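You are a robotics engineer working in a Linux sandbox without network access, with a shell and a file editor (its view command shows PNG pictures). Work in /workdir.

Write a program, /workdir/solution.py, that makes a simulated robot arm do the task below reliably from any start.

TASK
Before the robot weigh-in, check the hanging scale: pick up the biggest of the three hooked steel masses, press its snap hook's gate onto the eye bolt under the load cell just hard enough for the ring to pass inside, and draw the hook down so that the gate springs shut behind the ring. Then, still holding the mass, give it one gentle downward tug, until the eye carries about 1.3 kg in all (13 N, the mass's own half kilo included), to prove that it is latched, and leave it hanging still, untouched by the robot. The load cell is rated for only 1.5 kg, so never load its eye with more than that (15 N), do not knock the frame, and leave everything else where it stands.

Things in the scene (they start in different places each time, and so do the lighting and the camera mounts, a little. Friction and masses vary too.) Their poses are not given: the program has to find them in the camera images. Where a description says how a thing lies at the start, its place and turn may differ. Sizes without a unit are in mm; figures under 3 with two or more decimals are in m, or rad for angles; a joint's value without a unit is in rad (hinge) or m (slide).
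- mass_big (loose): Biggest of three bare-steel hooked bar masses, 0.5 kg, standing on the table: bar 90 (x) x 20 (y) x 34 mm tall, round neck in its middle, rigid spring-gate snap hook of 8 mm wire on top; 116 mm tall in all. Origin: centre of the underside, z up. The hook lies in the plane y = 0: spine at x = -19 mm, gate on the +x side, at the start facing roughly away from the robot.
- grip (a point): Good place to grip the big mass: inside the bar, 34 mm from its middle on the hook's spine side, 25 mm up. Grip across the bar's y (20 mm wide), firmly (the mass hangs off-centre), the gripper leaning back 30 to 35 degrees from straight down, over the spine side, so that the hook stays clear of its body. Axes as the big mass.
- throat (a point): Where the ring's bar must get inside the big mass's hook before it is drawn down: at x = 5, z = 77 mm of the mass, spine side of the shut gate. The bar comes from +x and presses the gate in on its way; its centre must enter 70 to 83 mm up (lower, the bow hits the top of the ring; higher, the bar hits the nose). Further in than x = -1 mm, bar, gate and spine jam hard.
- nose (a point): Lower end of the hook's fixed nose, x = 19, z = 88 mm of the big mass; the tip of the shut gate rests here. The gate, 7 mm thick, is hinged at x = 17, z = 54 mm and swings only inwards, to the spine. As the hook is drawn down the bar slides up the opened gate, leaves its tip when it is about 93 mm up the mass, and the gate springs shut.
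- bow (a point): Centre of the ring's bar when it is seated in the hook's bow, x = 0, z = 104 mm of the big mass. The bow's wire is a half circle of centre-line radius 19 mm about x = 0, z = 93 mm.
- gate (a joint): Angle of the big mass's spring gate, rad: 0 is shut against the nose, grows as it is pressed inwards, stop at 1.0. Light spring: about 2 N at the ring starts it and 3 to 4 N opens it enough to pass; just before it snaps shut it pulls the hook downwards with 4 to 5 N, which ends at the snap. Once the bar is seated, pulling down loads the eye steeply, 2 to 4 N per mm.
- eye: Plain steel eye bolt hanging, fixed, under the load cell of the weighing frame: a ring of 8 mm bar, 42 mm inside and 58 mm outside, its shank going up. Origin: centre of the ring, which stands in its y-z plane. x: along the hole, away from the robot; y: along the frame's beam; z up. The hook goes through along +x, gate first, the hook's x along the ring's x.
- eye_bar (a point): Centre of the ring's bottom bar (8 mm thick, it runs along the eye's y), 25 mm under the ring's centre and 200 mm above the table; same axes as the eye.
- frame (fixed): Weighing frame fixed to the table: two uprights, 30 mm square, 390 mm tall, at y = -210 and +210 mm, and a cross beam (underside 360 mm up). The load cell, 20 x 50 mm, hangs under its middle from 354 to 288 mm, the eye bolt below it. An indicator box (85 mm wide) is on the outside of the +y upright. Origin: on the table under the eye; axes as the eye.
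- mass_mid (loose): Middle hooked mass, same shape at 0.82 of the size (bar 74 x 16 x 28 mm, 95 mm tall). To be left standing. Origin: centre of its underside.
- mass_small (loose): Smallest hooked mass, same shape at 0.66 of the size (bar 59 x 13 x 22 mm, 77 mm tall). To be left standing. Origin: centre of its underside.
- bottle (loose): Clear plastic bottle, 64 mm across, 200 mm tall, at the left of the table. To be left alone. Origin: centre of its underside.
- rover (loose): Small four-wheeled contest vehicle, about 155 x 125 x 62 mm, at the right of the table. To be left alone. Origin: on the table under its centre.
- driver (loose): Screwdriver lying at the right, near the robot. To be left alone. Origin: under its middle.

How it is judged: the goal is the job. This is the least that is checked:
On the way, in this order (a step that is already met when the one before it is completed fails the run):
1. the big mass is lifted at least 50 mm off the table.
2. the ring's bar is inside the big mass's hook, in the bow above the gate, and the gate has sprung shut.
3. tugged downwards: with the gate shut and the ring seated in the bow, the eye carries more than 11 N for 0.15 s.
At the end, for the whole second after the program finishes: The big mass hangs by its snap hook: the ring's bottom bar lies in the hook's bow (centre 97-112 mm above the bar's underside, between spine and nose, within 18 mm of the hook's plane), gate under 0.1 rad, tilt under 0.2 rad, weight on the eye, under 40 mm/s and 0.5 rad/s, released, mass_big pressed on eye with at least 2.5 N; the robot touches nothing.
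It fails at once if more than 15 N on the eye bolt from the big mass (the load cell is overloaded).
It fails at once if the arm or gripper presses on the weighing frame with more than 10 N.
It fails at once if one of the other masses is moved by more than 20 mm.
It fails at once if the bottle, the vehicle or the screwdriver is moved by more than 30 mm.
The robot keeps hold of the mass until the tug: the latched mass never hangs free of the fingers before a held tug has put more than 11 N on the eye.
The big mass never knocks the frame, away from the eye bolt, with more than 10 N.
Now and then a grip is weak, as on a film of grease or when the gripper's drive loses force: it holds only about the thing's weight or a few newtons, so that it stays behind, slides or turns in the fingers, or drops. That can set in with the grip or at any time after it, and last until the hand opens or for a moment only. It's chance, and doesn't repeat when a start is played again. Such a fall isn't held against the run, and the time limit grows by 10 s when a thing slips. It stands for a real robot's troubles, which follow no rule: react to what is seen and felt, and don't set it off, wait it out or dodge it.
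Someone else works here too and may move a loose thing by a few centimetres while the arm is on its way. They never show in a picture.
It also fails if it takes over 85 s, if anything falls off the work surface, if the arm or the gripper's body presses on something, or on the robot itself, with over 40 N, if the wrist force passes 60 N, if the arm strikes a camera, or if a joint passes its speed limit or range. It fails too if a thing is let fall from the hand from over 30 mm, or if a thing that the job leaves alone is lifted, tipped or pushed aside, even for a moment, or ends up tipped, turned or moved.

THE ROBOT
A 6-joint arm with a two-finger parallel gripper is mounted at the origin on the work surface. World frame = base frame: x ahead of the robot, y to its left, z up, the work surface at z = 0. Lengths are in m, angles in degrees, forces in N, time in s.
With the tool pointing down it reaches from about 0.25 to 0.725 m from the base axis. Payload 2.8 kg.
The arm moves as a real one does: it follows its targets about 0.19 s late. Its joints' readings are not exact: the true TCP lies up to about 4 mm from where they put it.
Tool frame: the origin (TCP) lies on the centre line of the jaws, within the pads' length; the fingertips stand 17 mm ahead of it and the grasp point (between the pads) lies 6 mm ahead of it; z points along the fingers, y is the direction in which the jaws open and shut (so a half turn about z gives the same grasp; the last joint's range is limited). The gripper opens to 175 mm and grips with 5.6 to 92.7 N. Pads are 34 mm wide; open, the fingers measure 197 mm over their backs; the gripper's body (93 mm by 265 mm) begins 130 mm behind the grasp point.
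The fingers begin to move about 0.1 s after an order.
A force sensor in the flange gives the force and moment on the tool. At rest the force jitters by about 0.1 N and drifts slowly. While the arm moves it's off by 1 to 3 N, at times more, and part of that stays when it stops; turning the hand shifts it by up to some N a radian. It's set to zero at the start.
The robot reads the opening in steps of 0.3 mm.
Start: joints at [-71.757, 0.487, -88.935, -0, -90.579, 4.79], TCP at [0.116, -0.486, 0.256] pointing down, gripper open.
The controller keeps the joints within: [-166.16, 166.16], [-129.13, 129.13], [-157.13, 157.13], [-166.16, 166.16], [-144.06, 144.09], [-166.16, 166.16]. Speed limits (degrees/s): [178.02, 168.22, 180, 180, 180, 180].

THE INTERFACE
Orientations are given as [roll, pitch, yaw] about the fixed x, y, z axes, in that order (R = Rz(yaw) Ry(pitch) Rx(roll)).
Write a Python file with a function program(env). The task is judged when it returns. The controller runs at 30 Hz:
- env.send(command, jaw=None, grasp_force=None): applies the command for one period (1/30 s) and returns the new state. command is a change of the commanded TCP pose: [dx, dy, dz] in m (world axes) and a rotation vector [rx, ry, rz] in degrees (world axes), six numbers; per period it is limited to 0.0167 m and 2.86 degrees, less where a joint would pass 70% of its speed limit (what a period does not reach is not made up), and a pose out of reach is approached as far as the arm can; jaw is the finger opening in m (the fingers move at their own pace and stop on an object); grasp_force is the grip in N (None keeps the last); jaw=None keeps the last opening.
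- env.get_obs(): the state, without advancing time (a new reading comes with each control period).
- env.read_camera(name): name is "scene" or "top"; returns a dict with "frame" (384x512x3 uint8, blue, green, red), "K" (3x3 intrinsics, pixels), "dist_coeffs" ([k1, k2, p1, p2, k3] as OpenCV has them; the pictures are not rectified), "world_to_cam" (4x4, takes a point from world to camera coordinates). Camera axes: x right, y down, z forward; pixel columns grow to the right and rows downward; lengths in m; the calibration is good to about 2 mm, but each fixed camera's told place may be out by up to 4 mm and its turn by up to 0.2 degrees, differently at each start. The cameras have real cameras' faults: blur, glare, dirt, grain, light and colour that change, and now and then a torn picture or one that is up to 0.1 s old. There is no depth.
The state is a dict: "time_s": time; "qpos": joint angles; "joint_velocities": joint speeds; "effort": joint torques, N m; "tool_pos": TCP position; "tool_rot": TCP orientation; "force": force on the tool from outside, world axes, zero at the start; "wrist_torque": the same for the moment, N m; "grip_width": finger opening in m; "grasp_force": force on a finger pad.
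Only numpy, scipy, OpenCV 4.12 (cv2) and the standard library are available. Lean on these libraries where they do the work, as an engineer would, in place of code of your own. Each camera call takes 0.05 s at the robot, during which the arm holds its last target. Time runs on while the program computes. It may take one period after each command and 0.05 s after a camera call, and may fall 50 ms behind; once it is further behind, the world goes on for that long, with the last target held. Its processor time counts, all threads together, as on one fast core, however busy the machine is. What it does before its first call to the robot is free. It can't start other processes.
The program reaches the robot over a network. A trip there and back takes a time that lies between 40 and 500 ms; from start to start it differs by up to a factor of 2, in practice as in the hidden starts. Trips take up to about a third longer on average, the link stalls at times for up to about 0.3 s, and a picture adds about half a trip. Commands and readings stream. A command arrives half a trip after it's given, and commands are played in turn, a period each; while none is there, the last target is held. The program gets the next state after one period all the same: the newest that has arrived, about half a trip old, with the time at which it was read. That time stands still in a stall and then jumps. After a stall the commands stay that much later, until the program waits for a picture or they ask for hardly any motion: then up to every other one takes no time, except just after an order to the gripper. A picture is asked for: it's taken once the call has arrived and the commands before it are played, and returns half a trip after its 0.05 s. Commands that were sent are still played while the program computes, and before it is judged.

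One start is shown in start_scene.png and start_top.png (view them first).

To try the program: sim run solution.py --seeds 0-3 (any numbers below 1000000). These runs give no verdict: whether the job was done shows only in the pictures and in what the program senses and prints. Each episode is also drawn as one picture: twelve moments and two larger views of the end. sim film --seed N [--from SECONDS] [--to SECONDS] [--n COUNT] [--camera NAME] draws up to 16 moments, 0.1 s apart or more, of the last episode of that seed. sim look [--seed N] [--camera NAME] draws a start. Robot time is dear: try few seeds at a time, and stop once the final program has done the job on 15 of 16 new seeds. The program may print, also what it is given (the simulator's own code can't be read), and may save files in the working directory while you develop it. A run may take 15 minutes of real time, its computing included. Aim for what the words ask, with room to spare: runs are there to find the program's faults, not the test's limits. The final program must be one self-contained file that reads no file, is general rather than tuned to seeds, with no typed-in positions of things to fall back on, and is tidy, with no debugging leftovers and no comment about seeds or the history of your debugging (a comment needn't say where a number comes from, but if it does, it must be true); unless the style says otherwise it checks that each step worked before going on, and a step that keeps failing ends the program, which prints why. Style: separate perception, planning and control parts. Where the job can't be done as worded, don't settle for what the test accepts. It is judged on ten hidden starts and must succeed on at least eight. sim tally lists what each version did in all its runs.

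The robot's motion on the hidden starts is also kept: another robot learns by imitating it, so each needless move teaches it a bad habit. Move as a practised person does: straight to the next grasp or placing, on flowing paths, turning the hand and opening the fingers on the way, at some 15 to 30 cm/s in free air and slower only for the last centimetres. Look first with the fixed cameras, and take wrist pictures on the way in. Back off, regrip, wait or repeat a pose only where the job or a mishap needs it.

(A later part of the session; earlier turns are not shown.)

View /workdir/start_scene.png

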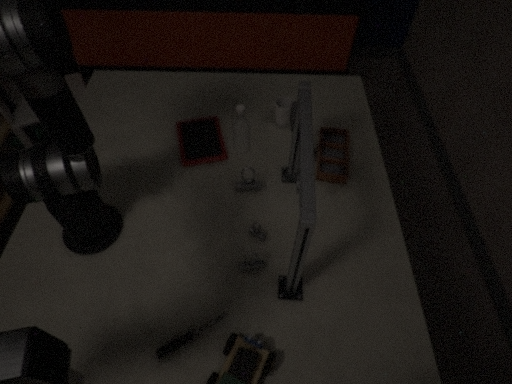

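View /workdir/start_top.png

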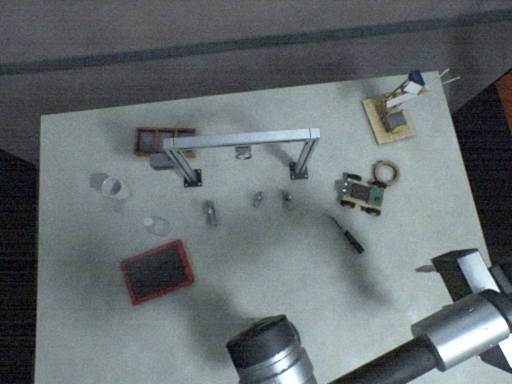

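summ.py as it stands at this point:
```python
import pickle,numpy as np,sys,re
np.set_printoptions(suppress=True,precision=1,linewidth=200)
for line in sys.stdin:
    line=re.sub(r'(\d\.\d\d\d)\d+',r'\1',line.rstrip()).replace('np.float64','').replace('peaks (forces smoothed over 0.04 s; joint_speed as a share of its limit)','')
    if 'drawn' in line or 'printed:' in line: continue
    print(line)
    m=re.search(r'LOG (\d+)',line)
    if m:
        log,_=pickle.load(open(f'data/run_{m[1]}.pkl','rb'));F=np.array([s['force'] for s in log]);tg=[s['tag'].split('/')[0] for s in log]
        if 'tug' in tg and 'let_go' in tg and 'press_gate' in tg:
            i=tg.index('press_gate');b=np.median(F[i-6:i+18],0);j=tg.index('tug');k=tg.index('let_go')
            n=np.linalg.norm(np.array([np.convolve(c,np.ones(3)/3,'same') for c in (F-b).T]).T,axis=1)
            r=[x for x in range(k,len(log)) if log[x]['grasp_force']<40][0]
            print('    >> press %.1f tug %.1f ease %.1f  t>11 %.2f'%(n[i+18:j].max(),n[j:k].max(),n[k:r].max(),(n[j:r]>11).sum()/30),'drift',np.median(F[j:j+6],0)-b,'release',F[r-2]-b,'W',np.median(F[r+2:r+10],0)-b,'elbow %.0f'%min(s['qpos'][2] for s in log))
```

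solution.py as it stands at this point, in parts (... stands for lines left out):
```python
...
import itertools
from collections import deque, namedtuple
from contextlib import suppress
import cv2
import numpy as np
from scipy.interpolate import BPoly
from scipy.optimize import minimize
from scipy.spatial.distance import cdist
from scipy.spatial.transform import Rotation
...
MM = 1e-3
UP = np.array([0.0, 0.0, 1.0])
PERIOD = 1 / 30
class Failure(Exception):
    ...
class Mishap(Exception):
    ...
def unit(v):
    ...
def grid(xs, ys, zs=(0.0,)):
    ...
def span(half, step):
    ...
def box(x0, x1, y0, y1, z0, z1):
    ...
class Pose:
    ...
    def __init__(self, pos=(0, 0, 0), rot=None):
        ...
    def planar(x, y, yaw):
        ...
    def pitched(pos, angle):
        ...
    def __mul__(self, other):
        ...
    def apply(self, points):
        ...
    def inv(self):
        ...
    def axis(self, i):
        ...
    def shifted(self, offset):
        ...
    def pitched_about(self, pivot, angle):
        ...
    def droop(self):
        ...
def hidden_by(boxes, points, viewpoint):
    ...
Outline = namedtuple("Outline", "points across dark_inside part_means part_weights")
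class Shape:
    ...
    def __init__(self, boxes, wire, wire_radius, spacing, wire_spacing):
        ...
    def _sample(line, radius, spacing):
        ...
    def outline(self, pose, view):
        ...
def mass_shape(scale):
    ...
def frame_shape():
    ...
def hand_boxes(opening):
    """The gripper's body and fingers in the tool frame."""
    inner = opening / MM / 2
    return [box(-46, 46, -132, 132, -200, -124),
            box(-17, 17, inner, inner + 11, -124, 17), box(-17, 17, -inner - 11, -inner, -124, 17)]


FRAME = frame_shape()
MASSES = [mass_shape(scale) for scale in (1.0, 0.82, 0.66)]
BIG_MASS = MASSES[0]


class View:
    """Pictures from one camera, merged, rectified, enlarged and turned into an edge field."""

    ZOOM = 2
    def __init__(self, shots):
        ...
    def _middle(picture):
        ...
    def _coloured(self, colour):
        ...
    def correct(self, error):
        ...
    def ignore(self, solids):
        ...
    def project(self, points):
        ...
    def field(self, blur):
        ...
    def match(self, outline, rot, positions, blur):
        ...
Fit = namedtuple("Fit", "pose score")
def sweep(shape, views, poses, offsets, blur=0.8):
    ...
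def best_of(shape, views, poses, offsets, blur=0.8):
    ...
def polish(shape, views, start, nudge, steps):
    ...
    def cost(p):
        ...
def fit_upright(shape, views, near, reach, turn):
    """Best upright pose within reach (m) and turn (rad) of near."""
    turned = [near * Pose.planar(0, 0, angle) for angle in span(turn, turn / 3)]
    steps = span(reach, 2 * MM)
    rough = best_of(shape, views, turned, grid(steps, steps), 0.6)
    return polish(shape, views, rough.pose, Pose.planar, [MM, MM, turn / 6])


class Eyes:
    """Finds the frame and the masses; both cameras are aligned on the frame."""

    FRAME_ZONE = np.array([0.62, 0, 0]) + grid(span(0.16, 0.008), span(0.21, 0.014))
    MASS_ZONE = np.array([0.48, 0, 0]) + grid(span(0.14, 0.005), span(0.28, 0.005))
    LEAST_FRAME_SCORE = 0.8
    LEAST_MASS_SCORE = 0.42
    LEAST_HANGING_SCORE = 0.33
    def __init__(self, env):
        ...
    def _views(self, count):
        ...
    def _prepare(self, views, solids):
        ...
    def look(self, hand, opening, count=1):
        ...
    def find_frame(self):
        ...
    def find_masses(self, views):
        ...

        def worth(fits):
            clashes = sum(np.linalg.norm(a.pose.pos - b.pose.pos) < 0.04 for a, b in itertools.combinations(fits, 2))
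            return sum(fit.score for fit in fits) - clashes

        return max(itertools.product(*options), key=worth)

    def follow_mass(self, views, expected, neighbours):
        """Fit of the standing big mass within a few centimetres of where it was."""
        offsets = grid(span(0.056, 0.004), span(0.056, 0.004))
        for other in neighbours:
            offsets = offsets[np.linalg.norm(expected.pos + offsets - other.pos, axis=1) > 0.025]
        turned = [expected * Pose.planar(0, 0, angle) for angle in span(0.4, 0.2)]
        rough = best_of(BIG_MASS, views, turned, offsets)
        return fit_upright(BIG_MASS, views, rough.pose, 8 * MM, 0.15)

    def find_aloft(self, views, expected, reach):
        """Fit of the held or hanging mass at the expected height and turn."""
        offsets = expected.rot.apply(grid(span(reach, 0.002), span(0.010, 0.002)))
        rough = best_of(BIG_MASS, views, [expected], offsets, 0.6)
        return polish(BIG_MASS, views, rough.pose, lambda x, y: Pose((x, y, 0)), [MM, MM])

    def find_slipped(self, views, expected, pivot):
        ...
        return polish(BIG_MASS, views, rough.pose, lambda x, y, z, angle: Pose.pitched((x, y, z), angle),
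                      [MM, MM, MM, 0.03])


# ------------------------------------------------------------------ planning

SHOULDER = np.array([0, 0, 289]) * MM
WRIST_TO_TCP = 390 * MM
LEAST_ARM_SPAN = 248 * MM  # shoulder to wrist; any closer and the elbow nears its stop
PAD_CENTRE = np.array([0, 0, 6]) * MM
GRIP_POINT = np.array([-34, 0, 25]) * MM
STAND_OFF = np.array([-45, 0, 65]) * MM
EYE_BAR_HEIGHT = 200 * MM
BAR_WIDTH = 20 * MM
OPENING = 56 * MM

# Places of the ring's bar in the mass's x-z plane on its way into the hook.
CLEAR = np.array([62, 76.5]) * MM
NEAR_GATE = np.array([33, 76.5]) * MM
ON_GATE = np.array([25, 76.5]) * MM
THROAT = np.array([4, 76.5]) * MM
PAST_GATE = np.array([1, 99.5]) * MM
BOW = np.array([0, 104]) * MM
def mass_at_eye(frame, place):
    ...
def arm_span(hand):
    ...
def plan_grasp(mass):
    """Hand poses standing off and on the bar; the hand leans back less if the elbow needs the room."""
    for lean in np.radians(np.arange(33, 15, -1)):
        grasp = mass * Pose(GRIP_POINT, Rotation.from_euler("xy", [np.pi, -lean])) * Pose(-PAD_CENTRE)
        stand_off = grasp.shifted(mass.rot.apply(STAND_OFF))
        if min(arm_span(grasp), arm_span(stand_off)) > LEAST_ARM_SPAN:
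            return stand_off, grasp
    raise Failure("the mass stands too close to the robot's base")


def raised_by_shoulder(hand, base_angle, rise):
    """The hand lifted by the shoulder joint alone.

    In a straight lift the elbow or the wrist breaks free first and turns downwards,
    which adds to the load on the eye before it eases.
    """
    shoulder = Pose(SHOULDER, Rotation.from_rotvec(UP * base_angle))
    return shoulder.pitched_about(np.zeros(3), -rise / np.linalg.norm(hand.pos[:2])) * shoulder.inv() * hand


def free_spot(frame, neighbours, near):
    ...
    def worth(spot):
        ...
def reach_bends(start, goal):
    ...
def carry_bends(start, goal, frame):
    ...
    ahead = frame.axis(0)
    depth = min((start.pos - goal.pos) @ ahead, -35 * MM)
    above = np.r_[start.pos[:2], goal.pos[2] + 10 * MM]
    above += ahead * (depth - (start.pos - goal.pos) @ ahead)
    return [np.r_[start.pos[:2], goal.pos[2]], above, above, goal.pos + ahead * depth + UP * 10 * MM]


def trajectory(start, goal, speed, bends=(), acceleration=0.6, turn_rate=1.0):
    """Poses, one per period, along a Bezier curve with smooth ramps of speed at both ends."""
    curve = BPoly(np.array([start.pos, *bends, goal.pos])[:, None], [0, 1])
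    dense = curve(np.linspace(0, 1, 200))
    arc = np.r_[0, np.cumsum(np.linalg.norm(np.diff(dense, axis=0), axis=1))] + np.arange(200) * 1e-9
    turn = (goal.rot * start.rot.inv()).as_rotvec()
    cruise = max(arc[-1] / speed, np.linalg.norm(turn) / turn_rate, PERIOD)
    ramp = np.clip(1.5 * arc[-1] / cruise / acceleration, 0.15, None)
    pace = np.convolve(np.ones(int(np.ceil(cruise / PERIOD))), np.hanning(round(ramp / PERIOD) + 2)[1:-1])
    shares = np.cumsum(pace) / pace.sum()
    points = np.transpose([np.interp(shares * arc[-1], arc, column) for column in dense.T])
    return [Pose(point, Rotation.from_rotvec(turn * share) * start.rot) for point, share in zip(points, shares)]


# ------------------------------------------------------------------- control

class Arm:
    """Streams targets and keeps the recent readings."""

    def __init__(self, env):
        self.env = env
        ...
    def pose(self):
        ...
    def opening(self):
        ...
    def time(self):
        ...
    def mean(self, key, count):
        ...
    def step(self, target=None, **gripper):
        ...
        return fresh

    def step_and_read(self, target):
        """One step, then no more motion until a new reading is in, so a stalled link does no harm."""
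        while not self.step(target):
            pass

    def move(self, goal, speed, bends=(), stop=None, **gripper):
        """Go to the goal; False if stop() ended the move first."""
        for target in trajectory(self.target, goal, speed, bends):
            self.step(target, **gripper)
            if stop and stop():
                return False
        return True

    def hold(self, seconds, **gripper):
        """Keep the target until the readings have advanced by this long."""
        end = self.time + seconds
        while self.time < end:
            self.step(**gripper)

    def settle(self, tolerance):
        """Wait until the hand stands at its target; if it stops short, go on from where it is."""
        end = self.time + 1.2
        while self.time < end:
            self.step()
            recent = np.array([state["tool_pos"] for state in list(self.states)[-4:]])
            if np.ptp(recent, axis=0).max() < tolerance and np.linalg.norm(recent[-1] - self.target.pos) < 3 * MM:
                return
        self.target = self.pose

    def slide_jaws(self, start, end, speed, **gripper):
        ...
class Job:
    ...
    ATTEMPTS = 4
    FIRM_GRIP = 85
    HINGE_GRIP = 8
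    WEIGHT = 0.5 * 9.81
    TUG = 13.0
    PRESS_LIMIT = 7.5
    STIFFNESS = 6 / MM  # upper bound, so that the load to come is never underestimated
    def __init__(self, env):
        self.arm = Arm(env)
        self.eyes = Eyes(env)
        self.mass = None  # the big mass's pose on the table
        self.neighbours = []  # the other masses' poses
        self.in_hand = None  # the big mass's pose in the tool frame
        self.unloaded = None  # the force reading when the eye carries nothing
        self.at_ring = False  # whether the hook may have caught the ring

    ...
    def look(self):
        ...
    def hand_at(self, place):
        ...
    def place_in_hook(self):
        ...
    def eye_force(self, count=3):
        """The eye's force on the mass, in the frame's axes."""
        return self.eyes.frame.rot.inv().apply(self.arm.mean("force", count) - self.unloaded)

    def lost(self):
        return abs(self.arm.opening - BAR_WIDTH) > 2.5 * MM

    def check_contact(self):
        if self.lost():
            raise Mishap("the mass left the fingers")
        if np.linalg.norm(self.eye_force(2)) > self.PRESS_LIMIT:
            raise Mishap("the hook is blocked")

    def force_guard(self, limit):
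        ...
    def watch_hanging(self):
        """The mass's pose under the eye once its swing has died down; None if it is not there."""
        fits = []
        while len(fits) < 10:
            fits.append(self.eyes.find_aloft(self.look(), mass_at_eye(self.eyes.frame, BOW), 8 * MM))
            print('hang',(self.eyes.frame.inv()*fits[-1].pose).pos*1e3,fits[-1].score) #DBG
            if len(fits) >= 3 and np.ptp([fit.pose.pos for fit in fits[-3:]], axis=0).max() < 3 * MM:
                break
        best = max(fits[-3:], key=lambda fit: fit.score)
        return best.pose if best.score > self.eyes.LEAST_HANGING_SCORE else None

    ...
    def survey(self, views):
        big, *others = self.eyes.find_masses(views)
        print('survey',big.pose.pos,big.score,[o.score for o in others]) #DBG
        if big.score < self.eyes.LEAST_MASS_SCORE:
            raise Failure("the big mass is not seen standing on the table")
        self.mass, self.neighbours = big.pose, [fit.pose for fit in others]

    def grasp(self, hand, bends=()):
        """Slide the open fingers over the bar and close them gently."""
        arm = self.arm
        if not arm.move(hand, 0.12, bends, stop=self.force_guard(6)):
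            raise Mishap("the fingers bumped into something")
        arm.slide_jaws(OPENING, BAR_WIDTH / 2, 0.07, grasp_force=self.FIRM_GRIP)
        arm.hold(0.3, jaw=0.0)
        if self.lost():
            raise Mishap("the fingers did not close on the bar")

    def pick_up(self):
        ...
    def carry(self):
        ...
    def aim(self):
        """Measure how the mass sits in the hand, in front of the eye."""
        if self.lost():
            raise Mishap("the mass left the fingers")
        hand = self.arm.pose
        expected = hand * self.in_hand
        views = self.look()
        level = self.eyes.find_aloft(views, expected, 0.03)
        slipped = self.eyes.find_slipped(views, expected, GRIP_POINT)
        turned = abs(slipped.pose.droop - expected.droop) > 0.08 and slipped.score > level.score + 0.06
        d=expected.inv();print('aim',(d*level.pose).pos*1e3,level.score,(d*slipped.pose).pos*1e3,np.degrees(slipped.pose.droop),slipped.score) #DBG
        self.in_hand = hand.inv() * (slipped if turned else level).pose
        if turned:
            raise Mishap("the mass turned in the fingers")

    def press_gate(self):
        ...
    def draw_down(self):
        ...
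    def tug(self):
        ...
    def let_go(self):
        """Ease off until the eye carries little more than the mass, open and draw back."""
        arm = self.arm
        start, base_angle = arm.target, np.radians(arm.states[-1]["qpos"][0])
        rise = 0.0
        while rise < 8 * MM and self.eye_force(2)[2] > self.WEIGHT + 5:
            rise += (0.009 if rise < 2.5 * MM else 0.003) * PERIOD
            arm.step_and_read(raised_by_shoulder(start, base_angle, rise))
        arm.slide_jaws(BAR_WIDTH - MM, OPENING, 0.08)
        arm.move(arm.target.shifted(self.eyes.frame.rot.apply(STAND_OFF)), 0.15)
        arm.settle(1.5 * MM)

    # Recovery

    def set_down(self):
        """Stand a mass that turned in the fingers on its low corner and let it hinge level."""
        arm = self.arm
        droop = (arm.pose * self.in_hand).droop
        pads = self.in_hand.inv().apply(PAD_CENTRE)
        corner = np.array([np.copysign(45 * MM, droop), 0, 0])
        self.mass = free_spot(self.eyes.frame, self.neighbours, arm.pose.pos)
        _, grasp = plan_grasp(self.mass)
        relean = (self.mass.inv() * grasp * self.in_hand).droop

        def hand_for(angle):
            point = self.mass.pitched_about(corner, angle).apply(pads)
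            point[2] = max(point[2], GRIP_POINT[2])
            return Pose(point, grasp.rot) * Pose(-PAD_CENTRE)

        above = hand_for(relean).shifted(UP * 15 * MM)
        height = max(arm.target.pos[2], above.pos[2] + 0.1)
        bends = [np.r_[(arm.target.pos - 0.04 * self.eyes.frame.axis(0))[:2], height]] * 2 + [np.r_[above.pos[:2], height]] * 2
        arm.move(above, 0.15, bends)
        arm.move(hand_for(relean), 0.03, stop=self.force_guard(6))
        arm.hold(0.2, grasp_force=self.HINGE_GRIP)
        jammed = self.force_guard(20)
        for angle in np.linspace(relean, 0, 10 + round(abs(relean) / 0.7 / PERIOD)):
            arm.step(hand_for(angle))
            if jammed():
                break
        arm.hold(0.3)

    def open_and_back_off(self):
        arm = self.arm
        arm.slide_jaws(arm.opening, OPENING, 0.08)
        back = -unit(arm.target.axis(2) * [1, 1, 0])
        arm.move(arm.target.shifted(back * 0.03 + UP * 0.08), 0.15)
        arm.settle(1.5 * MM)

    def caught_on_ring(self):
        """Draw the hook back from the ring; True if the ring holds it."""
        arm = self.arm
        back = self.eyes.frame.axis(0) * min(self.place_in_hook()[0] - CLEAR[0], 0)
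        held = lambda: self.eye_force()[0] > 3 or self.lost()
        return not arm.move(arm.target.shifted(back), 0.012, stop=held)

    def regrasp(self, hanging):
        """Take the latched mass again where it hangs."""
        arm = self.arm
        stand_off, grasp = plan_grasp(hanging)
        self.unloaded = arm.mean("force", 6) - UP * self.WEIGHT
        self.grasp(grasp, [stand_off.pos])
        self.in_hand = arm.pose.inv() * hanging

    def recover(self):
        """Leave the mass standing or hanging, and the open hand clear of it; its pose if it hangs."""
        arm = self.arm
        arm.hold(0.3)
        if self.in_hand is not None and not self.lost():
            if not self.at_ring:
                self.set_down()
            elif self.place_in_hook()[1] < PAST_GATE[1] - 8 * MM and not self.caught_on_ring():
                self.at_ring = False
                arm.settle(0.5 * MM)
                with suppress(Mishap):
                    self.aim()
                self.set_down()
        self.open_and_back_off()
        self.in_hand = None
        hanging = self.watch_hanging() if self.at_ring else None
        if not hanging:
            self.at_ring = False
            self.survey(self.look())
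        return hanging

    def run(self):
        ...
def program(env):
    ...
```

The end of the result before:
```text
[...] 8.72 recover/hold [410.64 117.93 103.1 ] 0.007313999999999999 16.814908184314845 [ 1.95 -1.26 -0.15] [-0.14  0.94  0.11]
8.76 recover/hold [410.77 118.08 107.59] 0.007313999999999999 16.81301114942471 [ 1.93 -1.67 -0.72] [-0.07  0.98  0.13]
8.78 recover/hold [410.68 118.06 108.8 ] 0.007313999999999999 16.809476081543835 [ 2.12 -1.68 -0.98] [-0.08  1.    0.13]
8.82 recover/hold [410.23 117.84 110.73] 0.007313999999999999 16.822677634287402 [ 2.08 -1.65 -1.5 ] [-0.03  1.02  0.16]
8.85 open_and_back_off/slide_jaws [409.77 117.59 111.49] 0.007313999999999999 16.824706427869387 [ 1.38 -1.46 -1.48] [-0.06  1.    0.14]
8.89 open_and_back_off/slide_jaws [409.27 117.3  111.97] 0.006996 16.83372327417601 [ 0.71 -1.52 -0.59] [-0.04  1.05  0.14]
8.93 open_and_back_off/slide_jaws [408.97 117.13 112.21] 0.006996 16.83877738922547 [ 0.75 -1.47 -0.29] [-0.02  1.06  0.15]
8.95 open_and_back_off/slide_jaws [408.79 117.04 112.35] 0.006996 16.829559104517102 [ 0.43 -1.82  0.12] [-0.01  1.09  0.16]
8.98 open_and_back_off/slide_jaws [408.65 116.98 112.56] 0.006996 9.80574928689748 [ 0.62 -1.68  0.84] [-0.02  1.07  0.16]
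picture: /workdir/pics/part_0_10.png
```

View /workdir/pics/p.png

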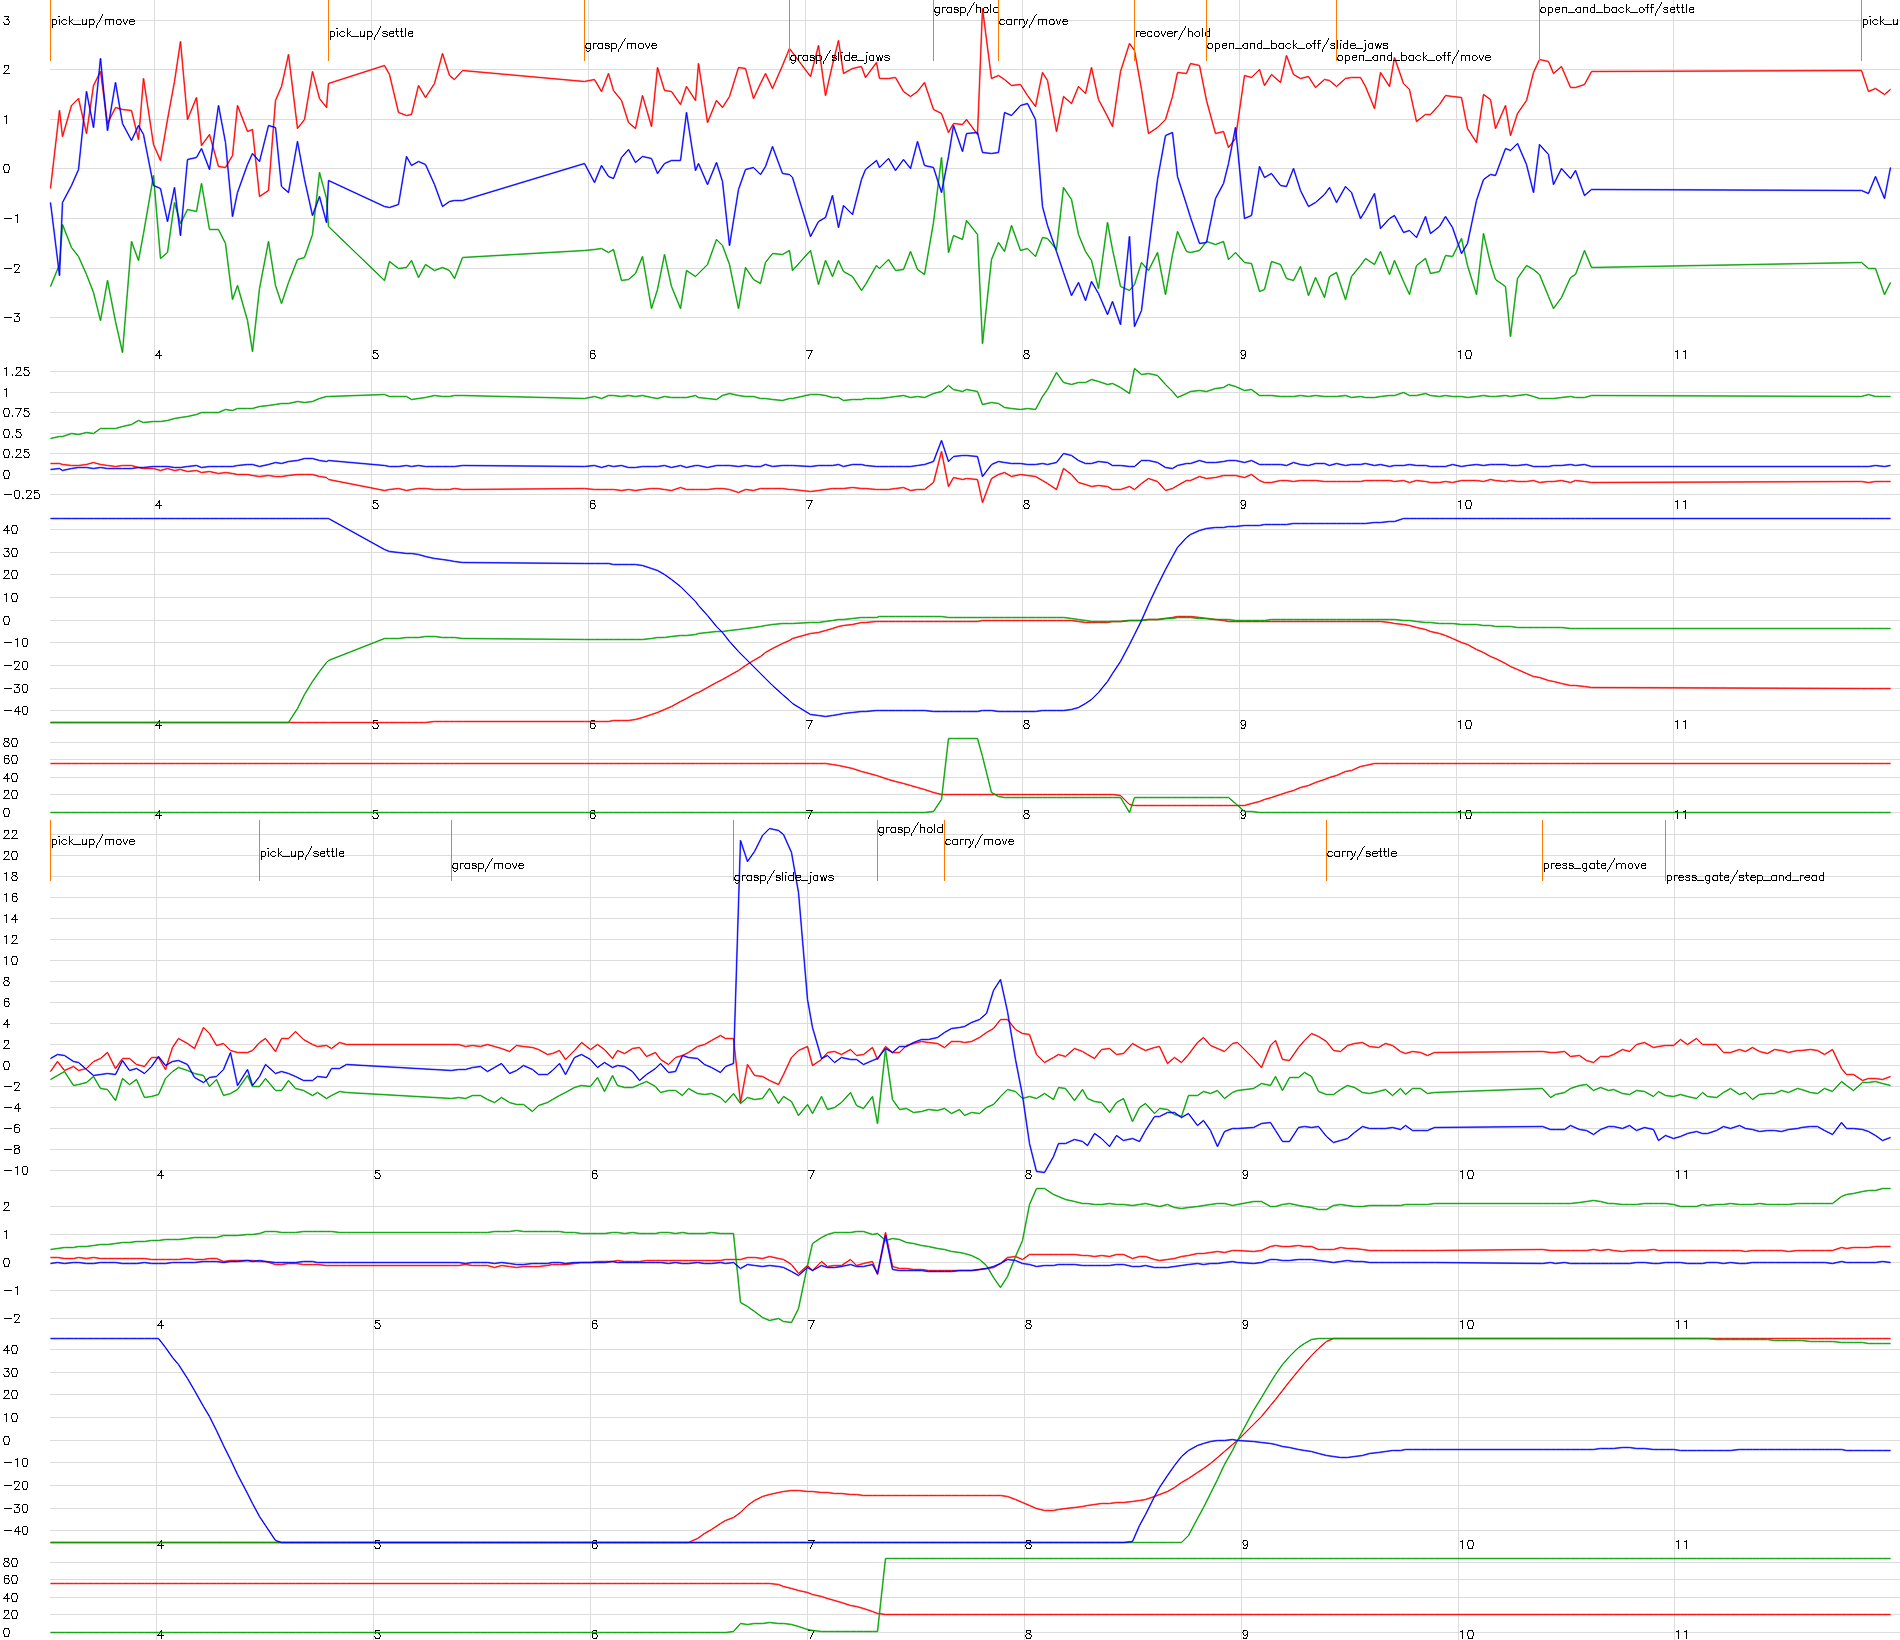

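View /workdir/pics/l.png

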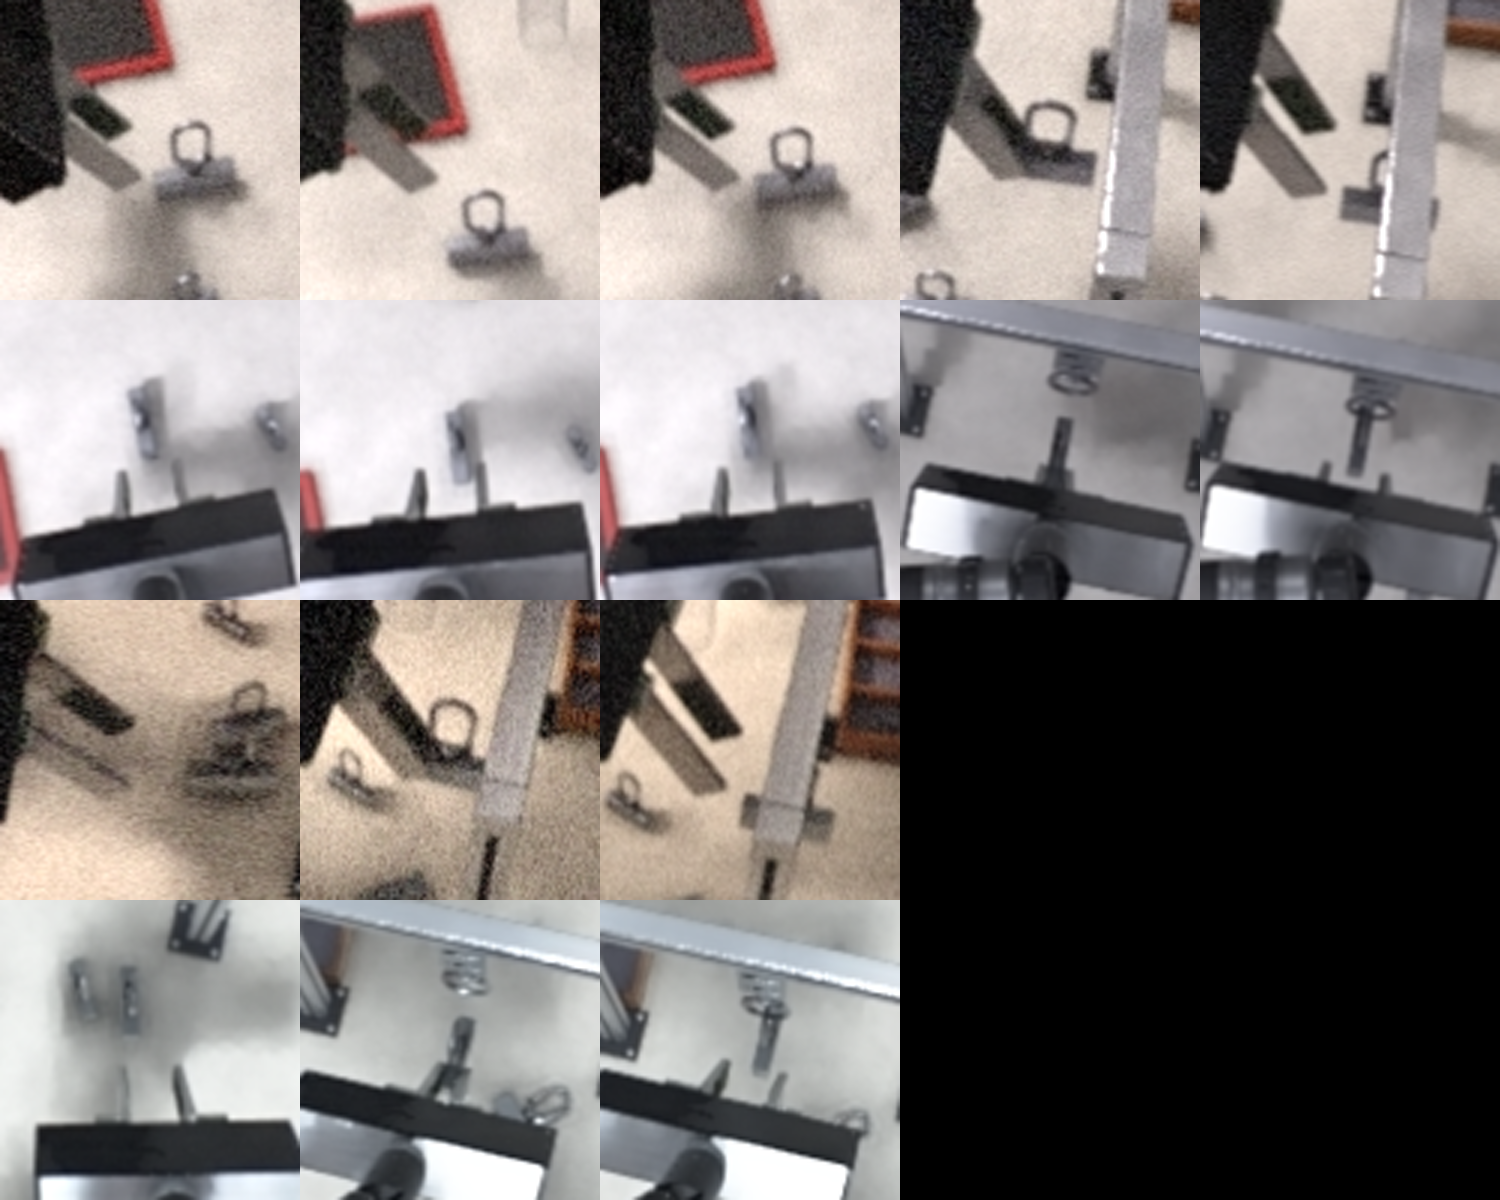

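```bash
cd /workdir; python3 - <<'E'
s=open('solution.py').read()
def rep(a,b,n=1):
    global s
    assert s.count(a)==n,(a,s.count(a))
    s=s.replace(a,b)
def between(a,b,new):
    global s
    i=s.index(a);j=s.index(b,i) if b else len(s);s=s[:i]+new+s[j:]
rep("248 * MM","260 * MM");rep("np.arange(33, 15, -1)","np.arange(33, 13, -1)")
rep("OPENING = 56 * MM","FINGER_THICKNESS = 11 * MM\nOPENING = 50 * MM\nCREEP = 0.04")
rep("span(0.010, 0.002)","span(0.014, 0.002)")
rep("MASSES = [mass_shape(scale) for scale in (1.0, 0.82, 0.66)]","MASSES = [mass_shape(scale) for scale in (1.0, 0.82, 0.66)]")
between("    def follow_mass(","    def find_aloft",'''    def follow_mass(self, shape, views, expected, others):
        """Fit of a standing mass within a few centimetres of where it was, clear of the others."""
        offsets = grid(span(0.056, 0.004), span(0.056, 0.004))
        offsets = offsets[cdist(expected.pos + offsets, [other.pos for other in others]).min(1) > 0.025]
        turned = [expected * Pose.planar(0, 0, angle) for angle in span(0.4, 0.2)]
        rough = best_of(shape, views, turned, offsets)
        return fit_upright(shape, views, rough.pose, 8 * MM, 0.15)

''')
rep('''def raised_by_shoulder(''','''def plan_opening(mass, neighbours):
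    """The jaw opening, narrowed so that a finger passes midway between the bar and a close neighbour."""
    opening = OPENING
    for shape, neighbour in zip(MASSES[1:], neighbours):
        x, y, _ = (mass.inv() * neighbour).apply(shape.points).T
        beside_fingers = (x > -0.11) & (x < -0.005)
        if beside_fingers.any():
            gap = np.abs(y[beside_fingers]).min() - BAR_WIDTH / 2
            opening = min(opening, BAR_WIDTH + gap - FINGER_THICKNESS)
    return max(opening, BAR_WIDTH + 11 * MM)


def raised_by_shoulder(''')
between("def trajectory(","# ------------------------------------------------------------------- control",'''def trajectory(start, goal, speed, bends=(), creep=(0, 0), acceleration=0.6, turn_rate=1.0):
    """Poses, one per period, along a Bezier curve, with smooth changes of speed.

    creep gives the lengths at the start and at the end that are covered slowly.
    """
    curve = BPoly(np.array([start.pos, *bends, goal.pos])[:, None], [0, 1])
    dense = curve(np.linspace(0, 1, 200))
    arc = np.cumsum(np.r_[0, np.linalg.norm(np.diff(dense, axis=0), axis=1) + 1e-9])
    turn = (goal.rot * start.rot.inv()).as_rotvec()
    speed = min(speed, arc[-1] * turn_rate / max(np.linalg.norm(turn), 1e-9))
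    stages = [(creep[0], CREEP), (max(arc[-1] - sum(creep), 1e-9), speed), (creep[1], CREEP)]
    pace = np.concatenate([np.full(int(np.ceil(length / rate / PERIOD)), rate) for length, rate in stages])
    ramp = max(1.5 * speed / acceleration, 0.15)
    pace = np.convolve(pace, np.hanning(round(ramp / PERIOD) + 2)[1:-1])
    shares = np.cumsum(pace) / pace.sum()
    points = np.transpose([np.interp(shares * arc[-1], arc, column) for column in dense.T])
    return [Pose(point, Rotation.from_rotvec(turn * share) * start.rot) for point, share in zip(points, shares)]


''')
rep("def move(self, goal, speed, bends=(), stop=None, **gripper):","def move(self, goal, speed, bends=(), creep=(0, 0), stop=None, **gripper):")
rep("trajectory(self.target, goal, speed, bends)","trajectory(self.target, goal, speed, bends, creep)")
between("    def hold(","    def settle(",'''    def hold(self, seconds, stop=None, **gripper):
        """Keep the target until the readings have advanced by this long; False if stop() came first."""
        end = self.time + seconds
        while self.time < end:
            self.step(**gripper)
            if stop and stop():
                return False
        return True

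''')
rep('''        self.unloaded = None  # the force reading when the eye carries nothing
''','''        self.empty_hand = None  # the force reading with nothing in the fingers
        self.unloaded = None  # the force reading with the mass held and the eye carrying nothing
''')
rep('''    def check_contact(''','''    def grip_weak(self):
        return self.arm.states[-1]["grasp_force"] < self.FIRM_GRIP / 2

    def weight_in_hand(self):
        return (self.empty_hand - self.arm.mean("force", 3))[2]

    def check_contact(''')
between("    def grasp(","    def aim(",'''    def grasp(self, hand, bends, opening):
        """Slide the open fingers over the bar and close them gently."""
        arm = self.arm
        self.empty_hand = arm.mean("force", 4)
        bumped = self.force_guard(5)
        if not (arm.move(hand, 0.12, bends, (0, 12 * MM), bumped, jaw=opening) and arm.hold(0.1, bumped)):
            raise Mishap("the fingers bumped into something")
        arm.slide_jaws(opening, BAR_WIDTH / 2, 0.07, grasp_force=self.FIRM_GRIP)
        arm.hold(0.3, jaw=0.0)
        if self.lost() or self.grip_weak():
            raise Mishap("the fingers have no firm hold on the bar")

    def update_masses(self):
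        """Look again from close by, in case something was moved meanwhile."""
        views = self.look()
        fit = self.eyes.follow_mass(BIG_MASS, views, self.mass, self.neighbours)
        print('follow',(fit.pose.pos-self.mass.pos)*1e3,fit.score) #DBG
        if fit.score < self.eyes.LEAST_MASS_SCORE:
            raise Mishap("the mass is no longer where it was")
        self.mass = fit.pose
        for i, shape in enumerate(MASSES[1:]):
            if np.linalg.norm(self.neighbours[i].pos - self.mass.pos) < 0.11:
                fit = self.eyes.follow_mass(shape, views, self.neighbours[i], [self.mass, self.neighbours[1 - i]])
                print('nb',i,(fit.pose.pos-self.neighbours[i].pos)*1e3,(self.mass.inv()*fit.pose).pos*1e3,fit.score) #DBG
                if fit.score > self.eyes.SURE_MASS_SCORE:
                    self.neighbours[i] = fit.pose

    def pick_up(self):
        arm = self.arm
        stand_off, _ = plan_grasp(self.mass)
        arm.move(stand_off, 0.3, reach_bends(arm.target, stand_off), jaw=OPENING)
        arm.settle(1.5 * MM)
        self.update_masses()
        stand_off, grasp = plan_grasp(self.mass)
        print('opening',plan_opening(self.mass, self.neighbours),np.degrees(grasp.droop)) #DBG
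        self.grasp(grasp, [stand_off.pos] * 2, plan_opening(self.mass, self.neighbours))
        self.in_hand = arm.pose.inv() * self.mass
        self.in_hand.pos[1] = 0

    def carry(self):
        """Lift off gently, feeling that the whole weight comes along, and go to the eye."""
        arm = self.arm
        floor, across = arm.pose.pos[2], self.mass.axis(1)
        moment_before = arm.mean("wrist_torque", 4) @ across
        lever = (self.mass.pos - arm.pose.apply(-UP * SENSOR_TO_TCP)) @ self.mass.axis(0)

        def slipping():
            lift = arm.pose.pos[2] - floor
            share = (arm.mean("wrist_torque", 3) @ across - moment_before) / (lever * self.WEIGHT)
            if 3*MM<lift<30*MM: self.sh=min(getattr(self,'sh',9),share) #DBG
            return self.lost() or (lift < 30 * MM and (self.grip_weak() or (lift > 4 * MM and share < 0.55)))

        goal = self.hand_at(CLEAR)
        if not arm.move(goal, 0.22, carry_bends(arm.target, goal, self.eyes.frame), (14 * MM, 0), slipping):
            raise Mishap("the mass slipped in the fingers")
        print('share',self.sh) #DBG
        arm.settle(0.5 * MM)

''')
rep("WRIST_TO_TCP = 390 * MM\n","WRIST_TO_TCP = 390 * MM\nSENSOR_TO_TCP = 270 * MM\n")
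rep("    LEAST_HANGING_SCORE","    SURE_MASS_SCORE = 0.58\n    LEAST_HANGING_SCORE")
rep('''        if turned:
            raise Mishap("the mass turned in the fingers")''','''        if turned or self.grip_weak():
            raise Mishap("the mass is not held firmly and level")''')
rep("self.WEIGHT + 5:","self.WEIGHT + 5.5:")
between("    def set_down(","    def caught_on_ring",'''    def go_above(self, hand):
        """Carry the mass over its neighbours to just above the given hand pose."""
        arm = self.arm
        goal = hand.shifted(UP * 20 * MM)
        height = max(arm.target.pos[2], goal.pos[2] + 0.1)
        leave = np.r_[(arm.target.pos - 0.04 * self.eyes.frame.axis(0))[:2], height]
        arm.move(goal, 0.15, [leave] * 2 + [np.r_[goal.pos[:2], height]] * 3)

    def lower_by_feel(self):
        """Lower whatever the fingers still hold until the table takes it."""
        arm = self.arm
        lowest = arm.target.shifted(UP * (GRIP_POINT[2] + PAD_CENTRE[2] - arm.target.pos[2]))
        arm.move(lowest, 0.025, stop=lambda: self.weight_in_hand() < -2.5)
        arm.hold(0.2)

    def set_down(self):
        """Stand a mass that turned in the fingers on its low corner and let it hinge level."""
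        arm = self.arm
        self.mass = free_spot(self.eyes.frame, self.neighbours, arm.pose.pos)
        _, grasp = plan_grasp(self.mass)
        pads = self.in_hand.inv().apply(PAD_CENTRE)
        droop = (grasp * self.in_hand).droop
        corner = np.array([np.copysign(45 * MM, droop), 0, 0])

        def hand_for(angle):
            point = self.mass.pitched_about(corner, angle).apply(pads)
            point[2] = max(point[2], GRIP_POINT[2])
            return Pose(point, grasp.rot) * Pose(-PAD_CENTRE)

        self.go_above(hand_for(droop))
        arm.move(hand_for(droop), 0.025, stop=lambda: self.weight_in_hand() < 0)
        arm.hold(0.2, grasp_force=self.HINGE_GRIP)
        for angle in np.linspace(droop, 0, 10 + round(abs(droop) / 0.6 / PERIOD)):
            arm.step(hand_for(angle))
            if self.weight_in_hand() < -12:
                break
        arm.hold(0.3)

    def open_and_back_off(self):
        arm = self.arm
        arm.slide_jaws(arm.opening, max(arm.opening, plan_opening(self.mass, self.neighbours)), 0.08)
        back = -unit(arm.target.axis(2) * [1, 1, 0])
        rise = np.clip(0.15 - arm.target.pos[2], 0.03, -STAND_OFF[0] + 0.03)
        arm.move(arm.target.shifted(back * -STAND_OFF[0] + UP * rise), 0.15)
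        arm.settle(1.5 * MM)

''')
rep('''self.unloaded = arm.mean("force", 6) - UP * self.WEIGHT
        self.grasp(grasp, [stand_off.pos])''','''weight = np.clip((arm.mean("force", 4) - self.unloaded)[2], 0.85 * self.WEIGHT, 1.2 * self.WEIGHT)
        self.unloaded = arm.mean("force", 4) - UP * weight
        self.grasp(grasp, [stand_off.pos], OPENING)''')
between("    def recover(","    def run(",'''    def put_back(self):
        """Bring a mass that is still in the fingers, and not on the ring, down to the table."""
        arm = self.arm
        if self.place_in_hook()[1] > 0.15:
            self.lower_by_feel()
        elif self.lost():
            self.mass = free_spot(self.eyes.frame, self.neighbours, arm.pose.pos)
            self.go_above(plan_grasp(self.mass)[1].shifted(UP * 0.09))
            self.lower_by_feel()
        else:
            self.set_down()

    def recover(self):
        """Leave the mass standing or hanging, and the open hand clear of it; its pose if it hangs."""
        arm = self.arm
        arm.hold(0.4)
        if self.in_hand and arm.opening > 3 * MM:
            if self.at_ring and self.place_in_hook()[1] < PAST_GATE[1] - 8 * MM and not self.caught_on_ring():
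                self.at_ring = False
                arm.settle(0.5 * MM)
                with suppress(Mishap):
                    self.aim()
            if not self.at_ring and self.weight_in_hand() > 1.5:
                self.put_back()
        self.open_and_back_off()
        self.in_hand = None
        hanging = self.watch_hanging() if self.at_ring else None
        if not hanging:
            self.at_ring = False
            self.survey(self.look())
        return hanging

''')
open('solution.py','w').write(s)
E
cat solution.py wrap.py > dev.py; sim run dev.py --seeds 10,13,18 | python3 summ.py
```

```text
seed 10: ran (23.37 s, 1.41 s of it while the program computed)
  : {'wrist_N': 8.87, 'joint_speed': 0.38}
    survey [0.444 0.127 0.    ] 0.908 [(0.772), (0.610)]
    follow [ 0.377 -0.309  0.    ] 0.853
    opening 0.05 -154.0
    share 0.834
    aim [-0.146  -3.508  0.    ] 0.867 [-1.164 -4.003  3.523] 0.654 0.892
    touch 0.025
    latch proved with 12.4 N on the eye
    [-1.932 -1.23   12.187 ] [-0.000  0.103]
    hang [ 0.400 -0.639 96.    ] 0.636
    hang [ 0.340 -0.521 96.    ] 0.637
    hang [ 0.531 -0.609 96.    ] 0.634
    the mass hangs from the eye
    LOG 06590
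    >> press 4.8 tug 12.5 ease 12.8  t>11 1.47 drift [ 0.6 -0.3 -0. ] release [ 0.3 -0.8  6.5] W [ 0.1 -0.1  4.4] elbow -151
seed 13: ran (23.48 s, 1.47 s of it while the program computed)
  : {'wrist_N': 10.32, 'joint_speed': 0.45}; upsets: ['mass_big was moved 32 mm at 4.1 s']
    survey [0.465 0.045 0.    ] 0.818 [(0.780), (0.687)]
    follow [-17.513 -27.610   0.    ] 0.823
    opening 0.05 -150.0
    share 1.122
    aim [-0.892 -2.769  0.    ] 0.794 [-0.833 -2.445 -0.910] -0.011 0.795
    touch 0.025
    latch proved with 12.6 N on the eye
    [-1.194 -1.329 12.498] [-0.      0.103]
    hang [ 0.343  0.187 96.    ] 0.599
    hang [ 0.175  0.072 96.    ] 0.558
    hang [ 0.343  0.187 96.    ] 0.581
    the mass hangs from the eye
    LOG 51021
    >> press 4.5 tug 12.9 ease 13.1  t>11 1.23 drift [ 0.2 -0.2  0.2] release [ 0.6 -0.1  2.9] W [0.2 0.1 5.9] elbow -154
seed 18: ran (27.02 s, 5.16 s of it while the program computed)
  : {'wrist_N': 53.64, 'joint_speed': 0.57}; upsets: ['mass_big was moved 35 mm at 4.1 s']
    survey [ 0.479 -0.086  0.    ] 0.775 [(0.762), (0.845)]
    follow [31.768 23.934  0.    ] 0.595
    nb 0 [-0.214  0.082  0.    ] [ 4.186 60.599  0.    ] 0.732
    opening 0.045 -148.0
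    mishap: the fingers bumped into something
    survey [ 0.519 -0.062  0.    ] 0.594 [(0.688), (0.814)]
    follow [0.137  0.700 0.    ] 0.653
    nb 0 [-0.153   1.725  0.    ] [-2.568 58.648  0.    ] 0.695
    opening 0.033 -147.0
    mishap: the fingers bumped into something
    survey [ 0.542 -0.054  0.    ] 0.597 [(0.703), (0.810)]
    follow [-0.903 -0.741  0.    ] 0.573
    nb 0 [ 1.511 -0.353  0.    ] [-18.957  49.214   0.    ] 0.696
    opening 0.031 -147.000
    mishap: the fingers bumped into something
    survey [ 0.564 -0.051   0.    ] 0.594 [(0.732), (0.814)]
    follow [-2.868 -0.452  0.    ] 0.609
    nb 0 [0.886 1.380 0.    ] [-37.635  45.554   0.    ] 0.623
    opening 0.031 -147.000
    mishap: the fingers bumped into something
    survey [ 0.584 -0.061  0.    ] 0.608 [(0.670), (0.800)]
    stopped: no success in 4 attempts
    LOG 20345
3 run
```

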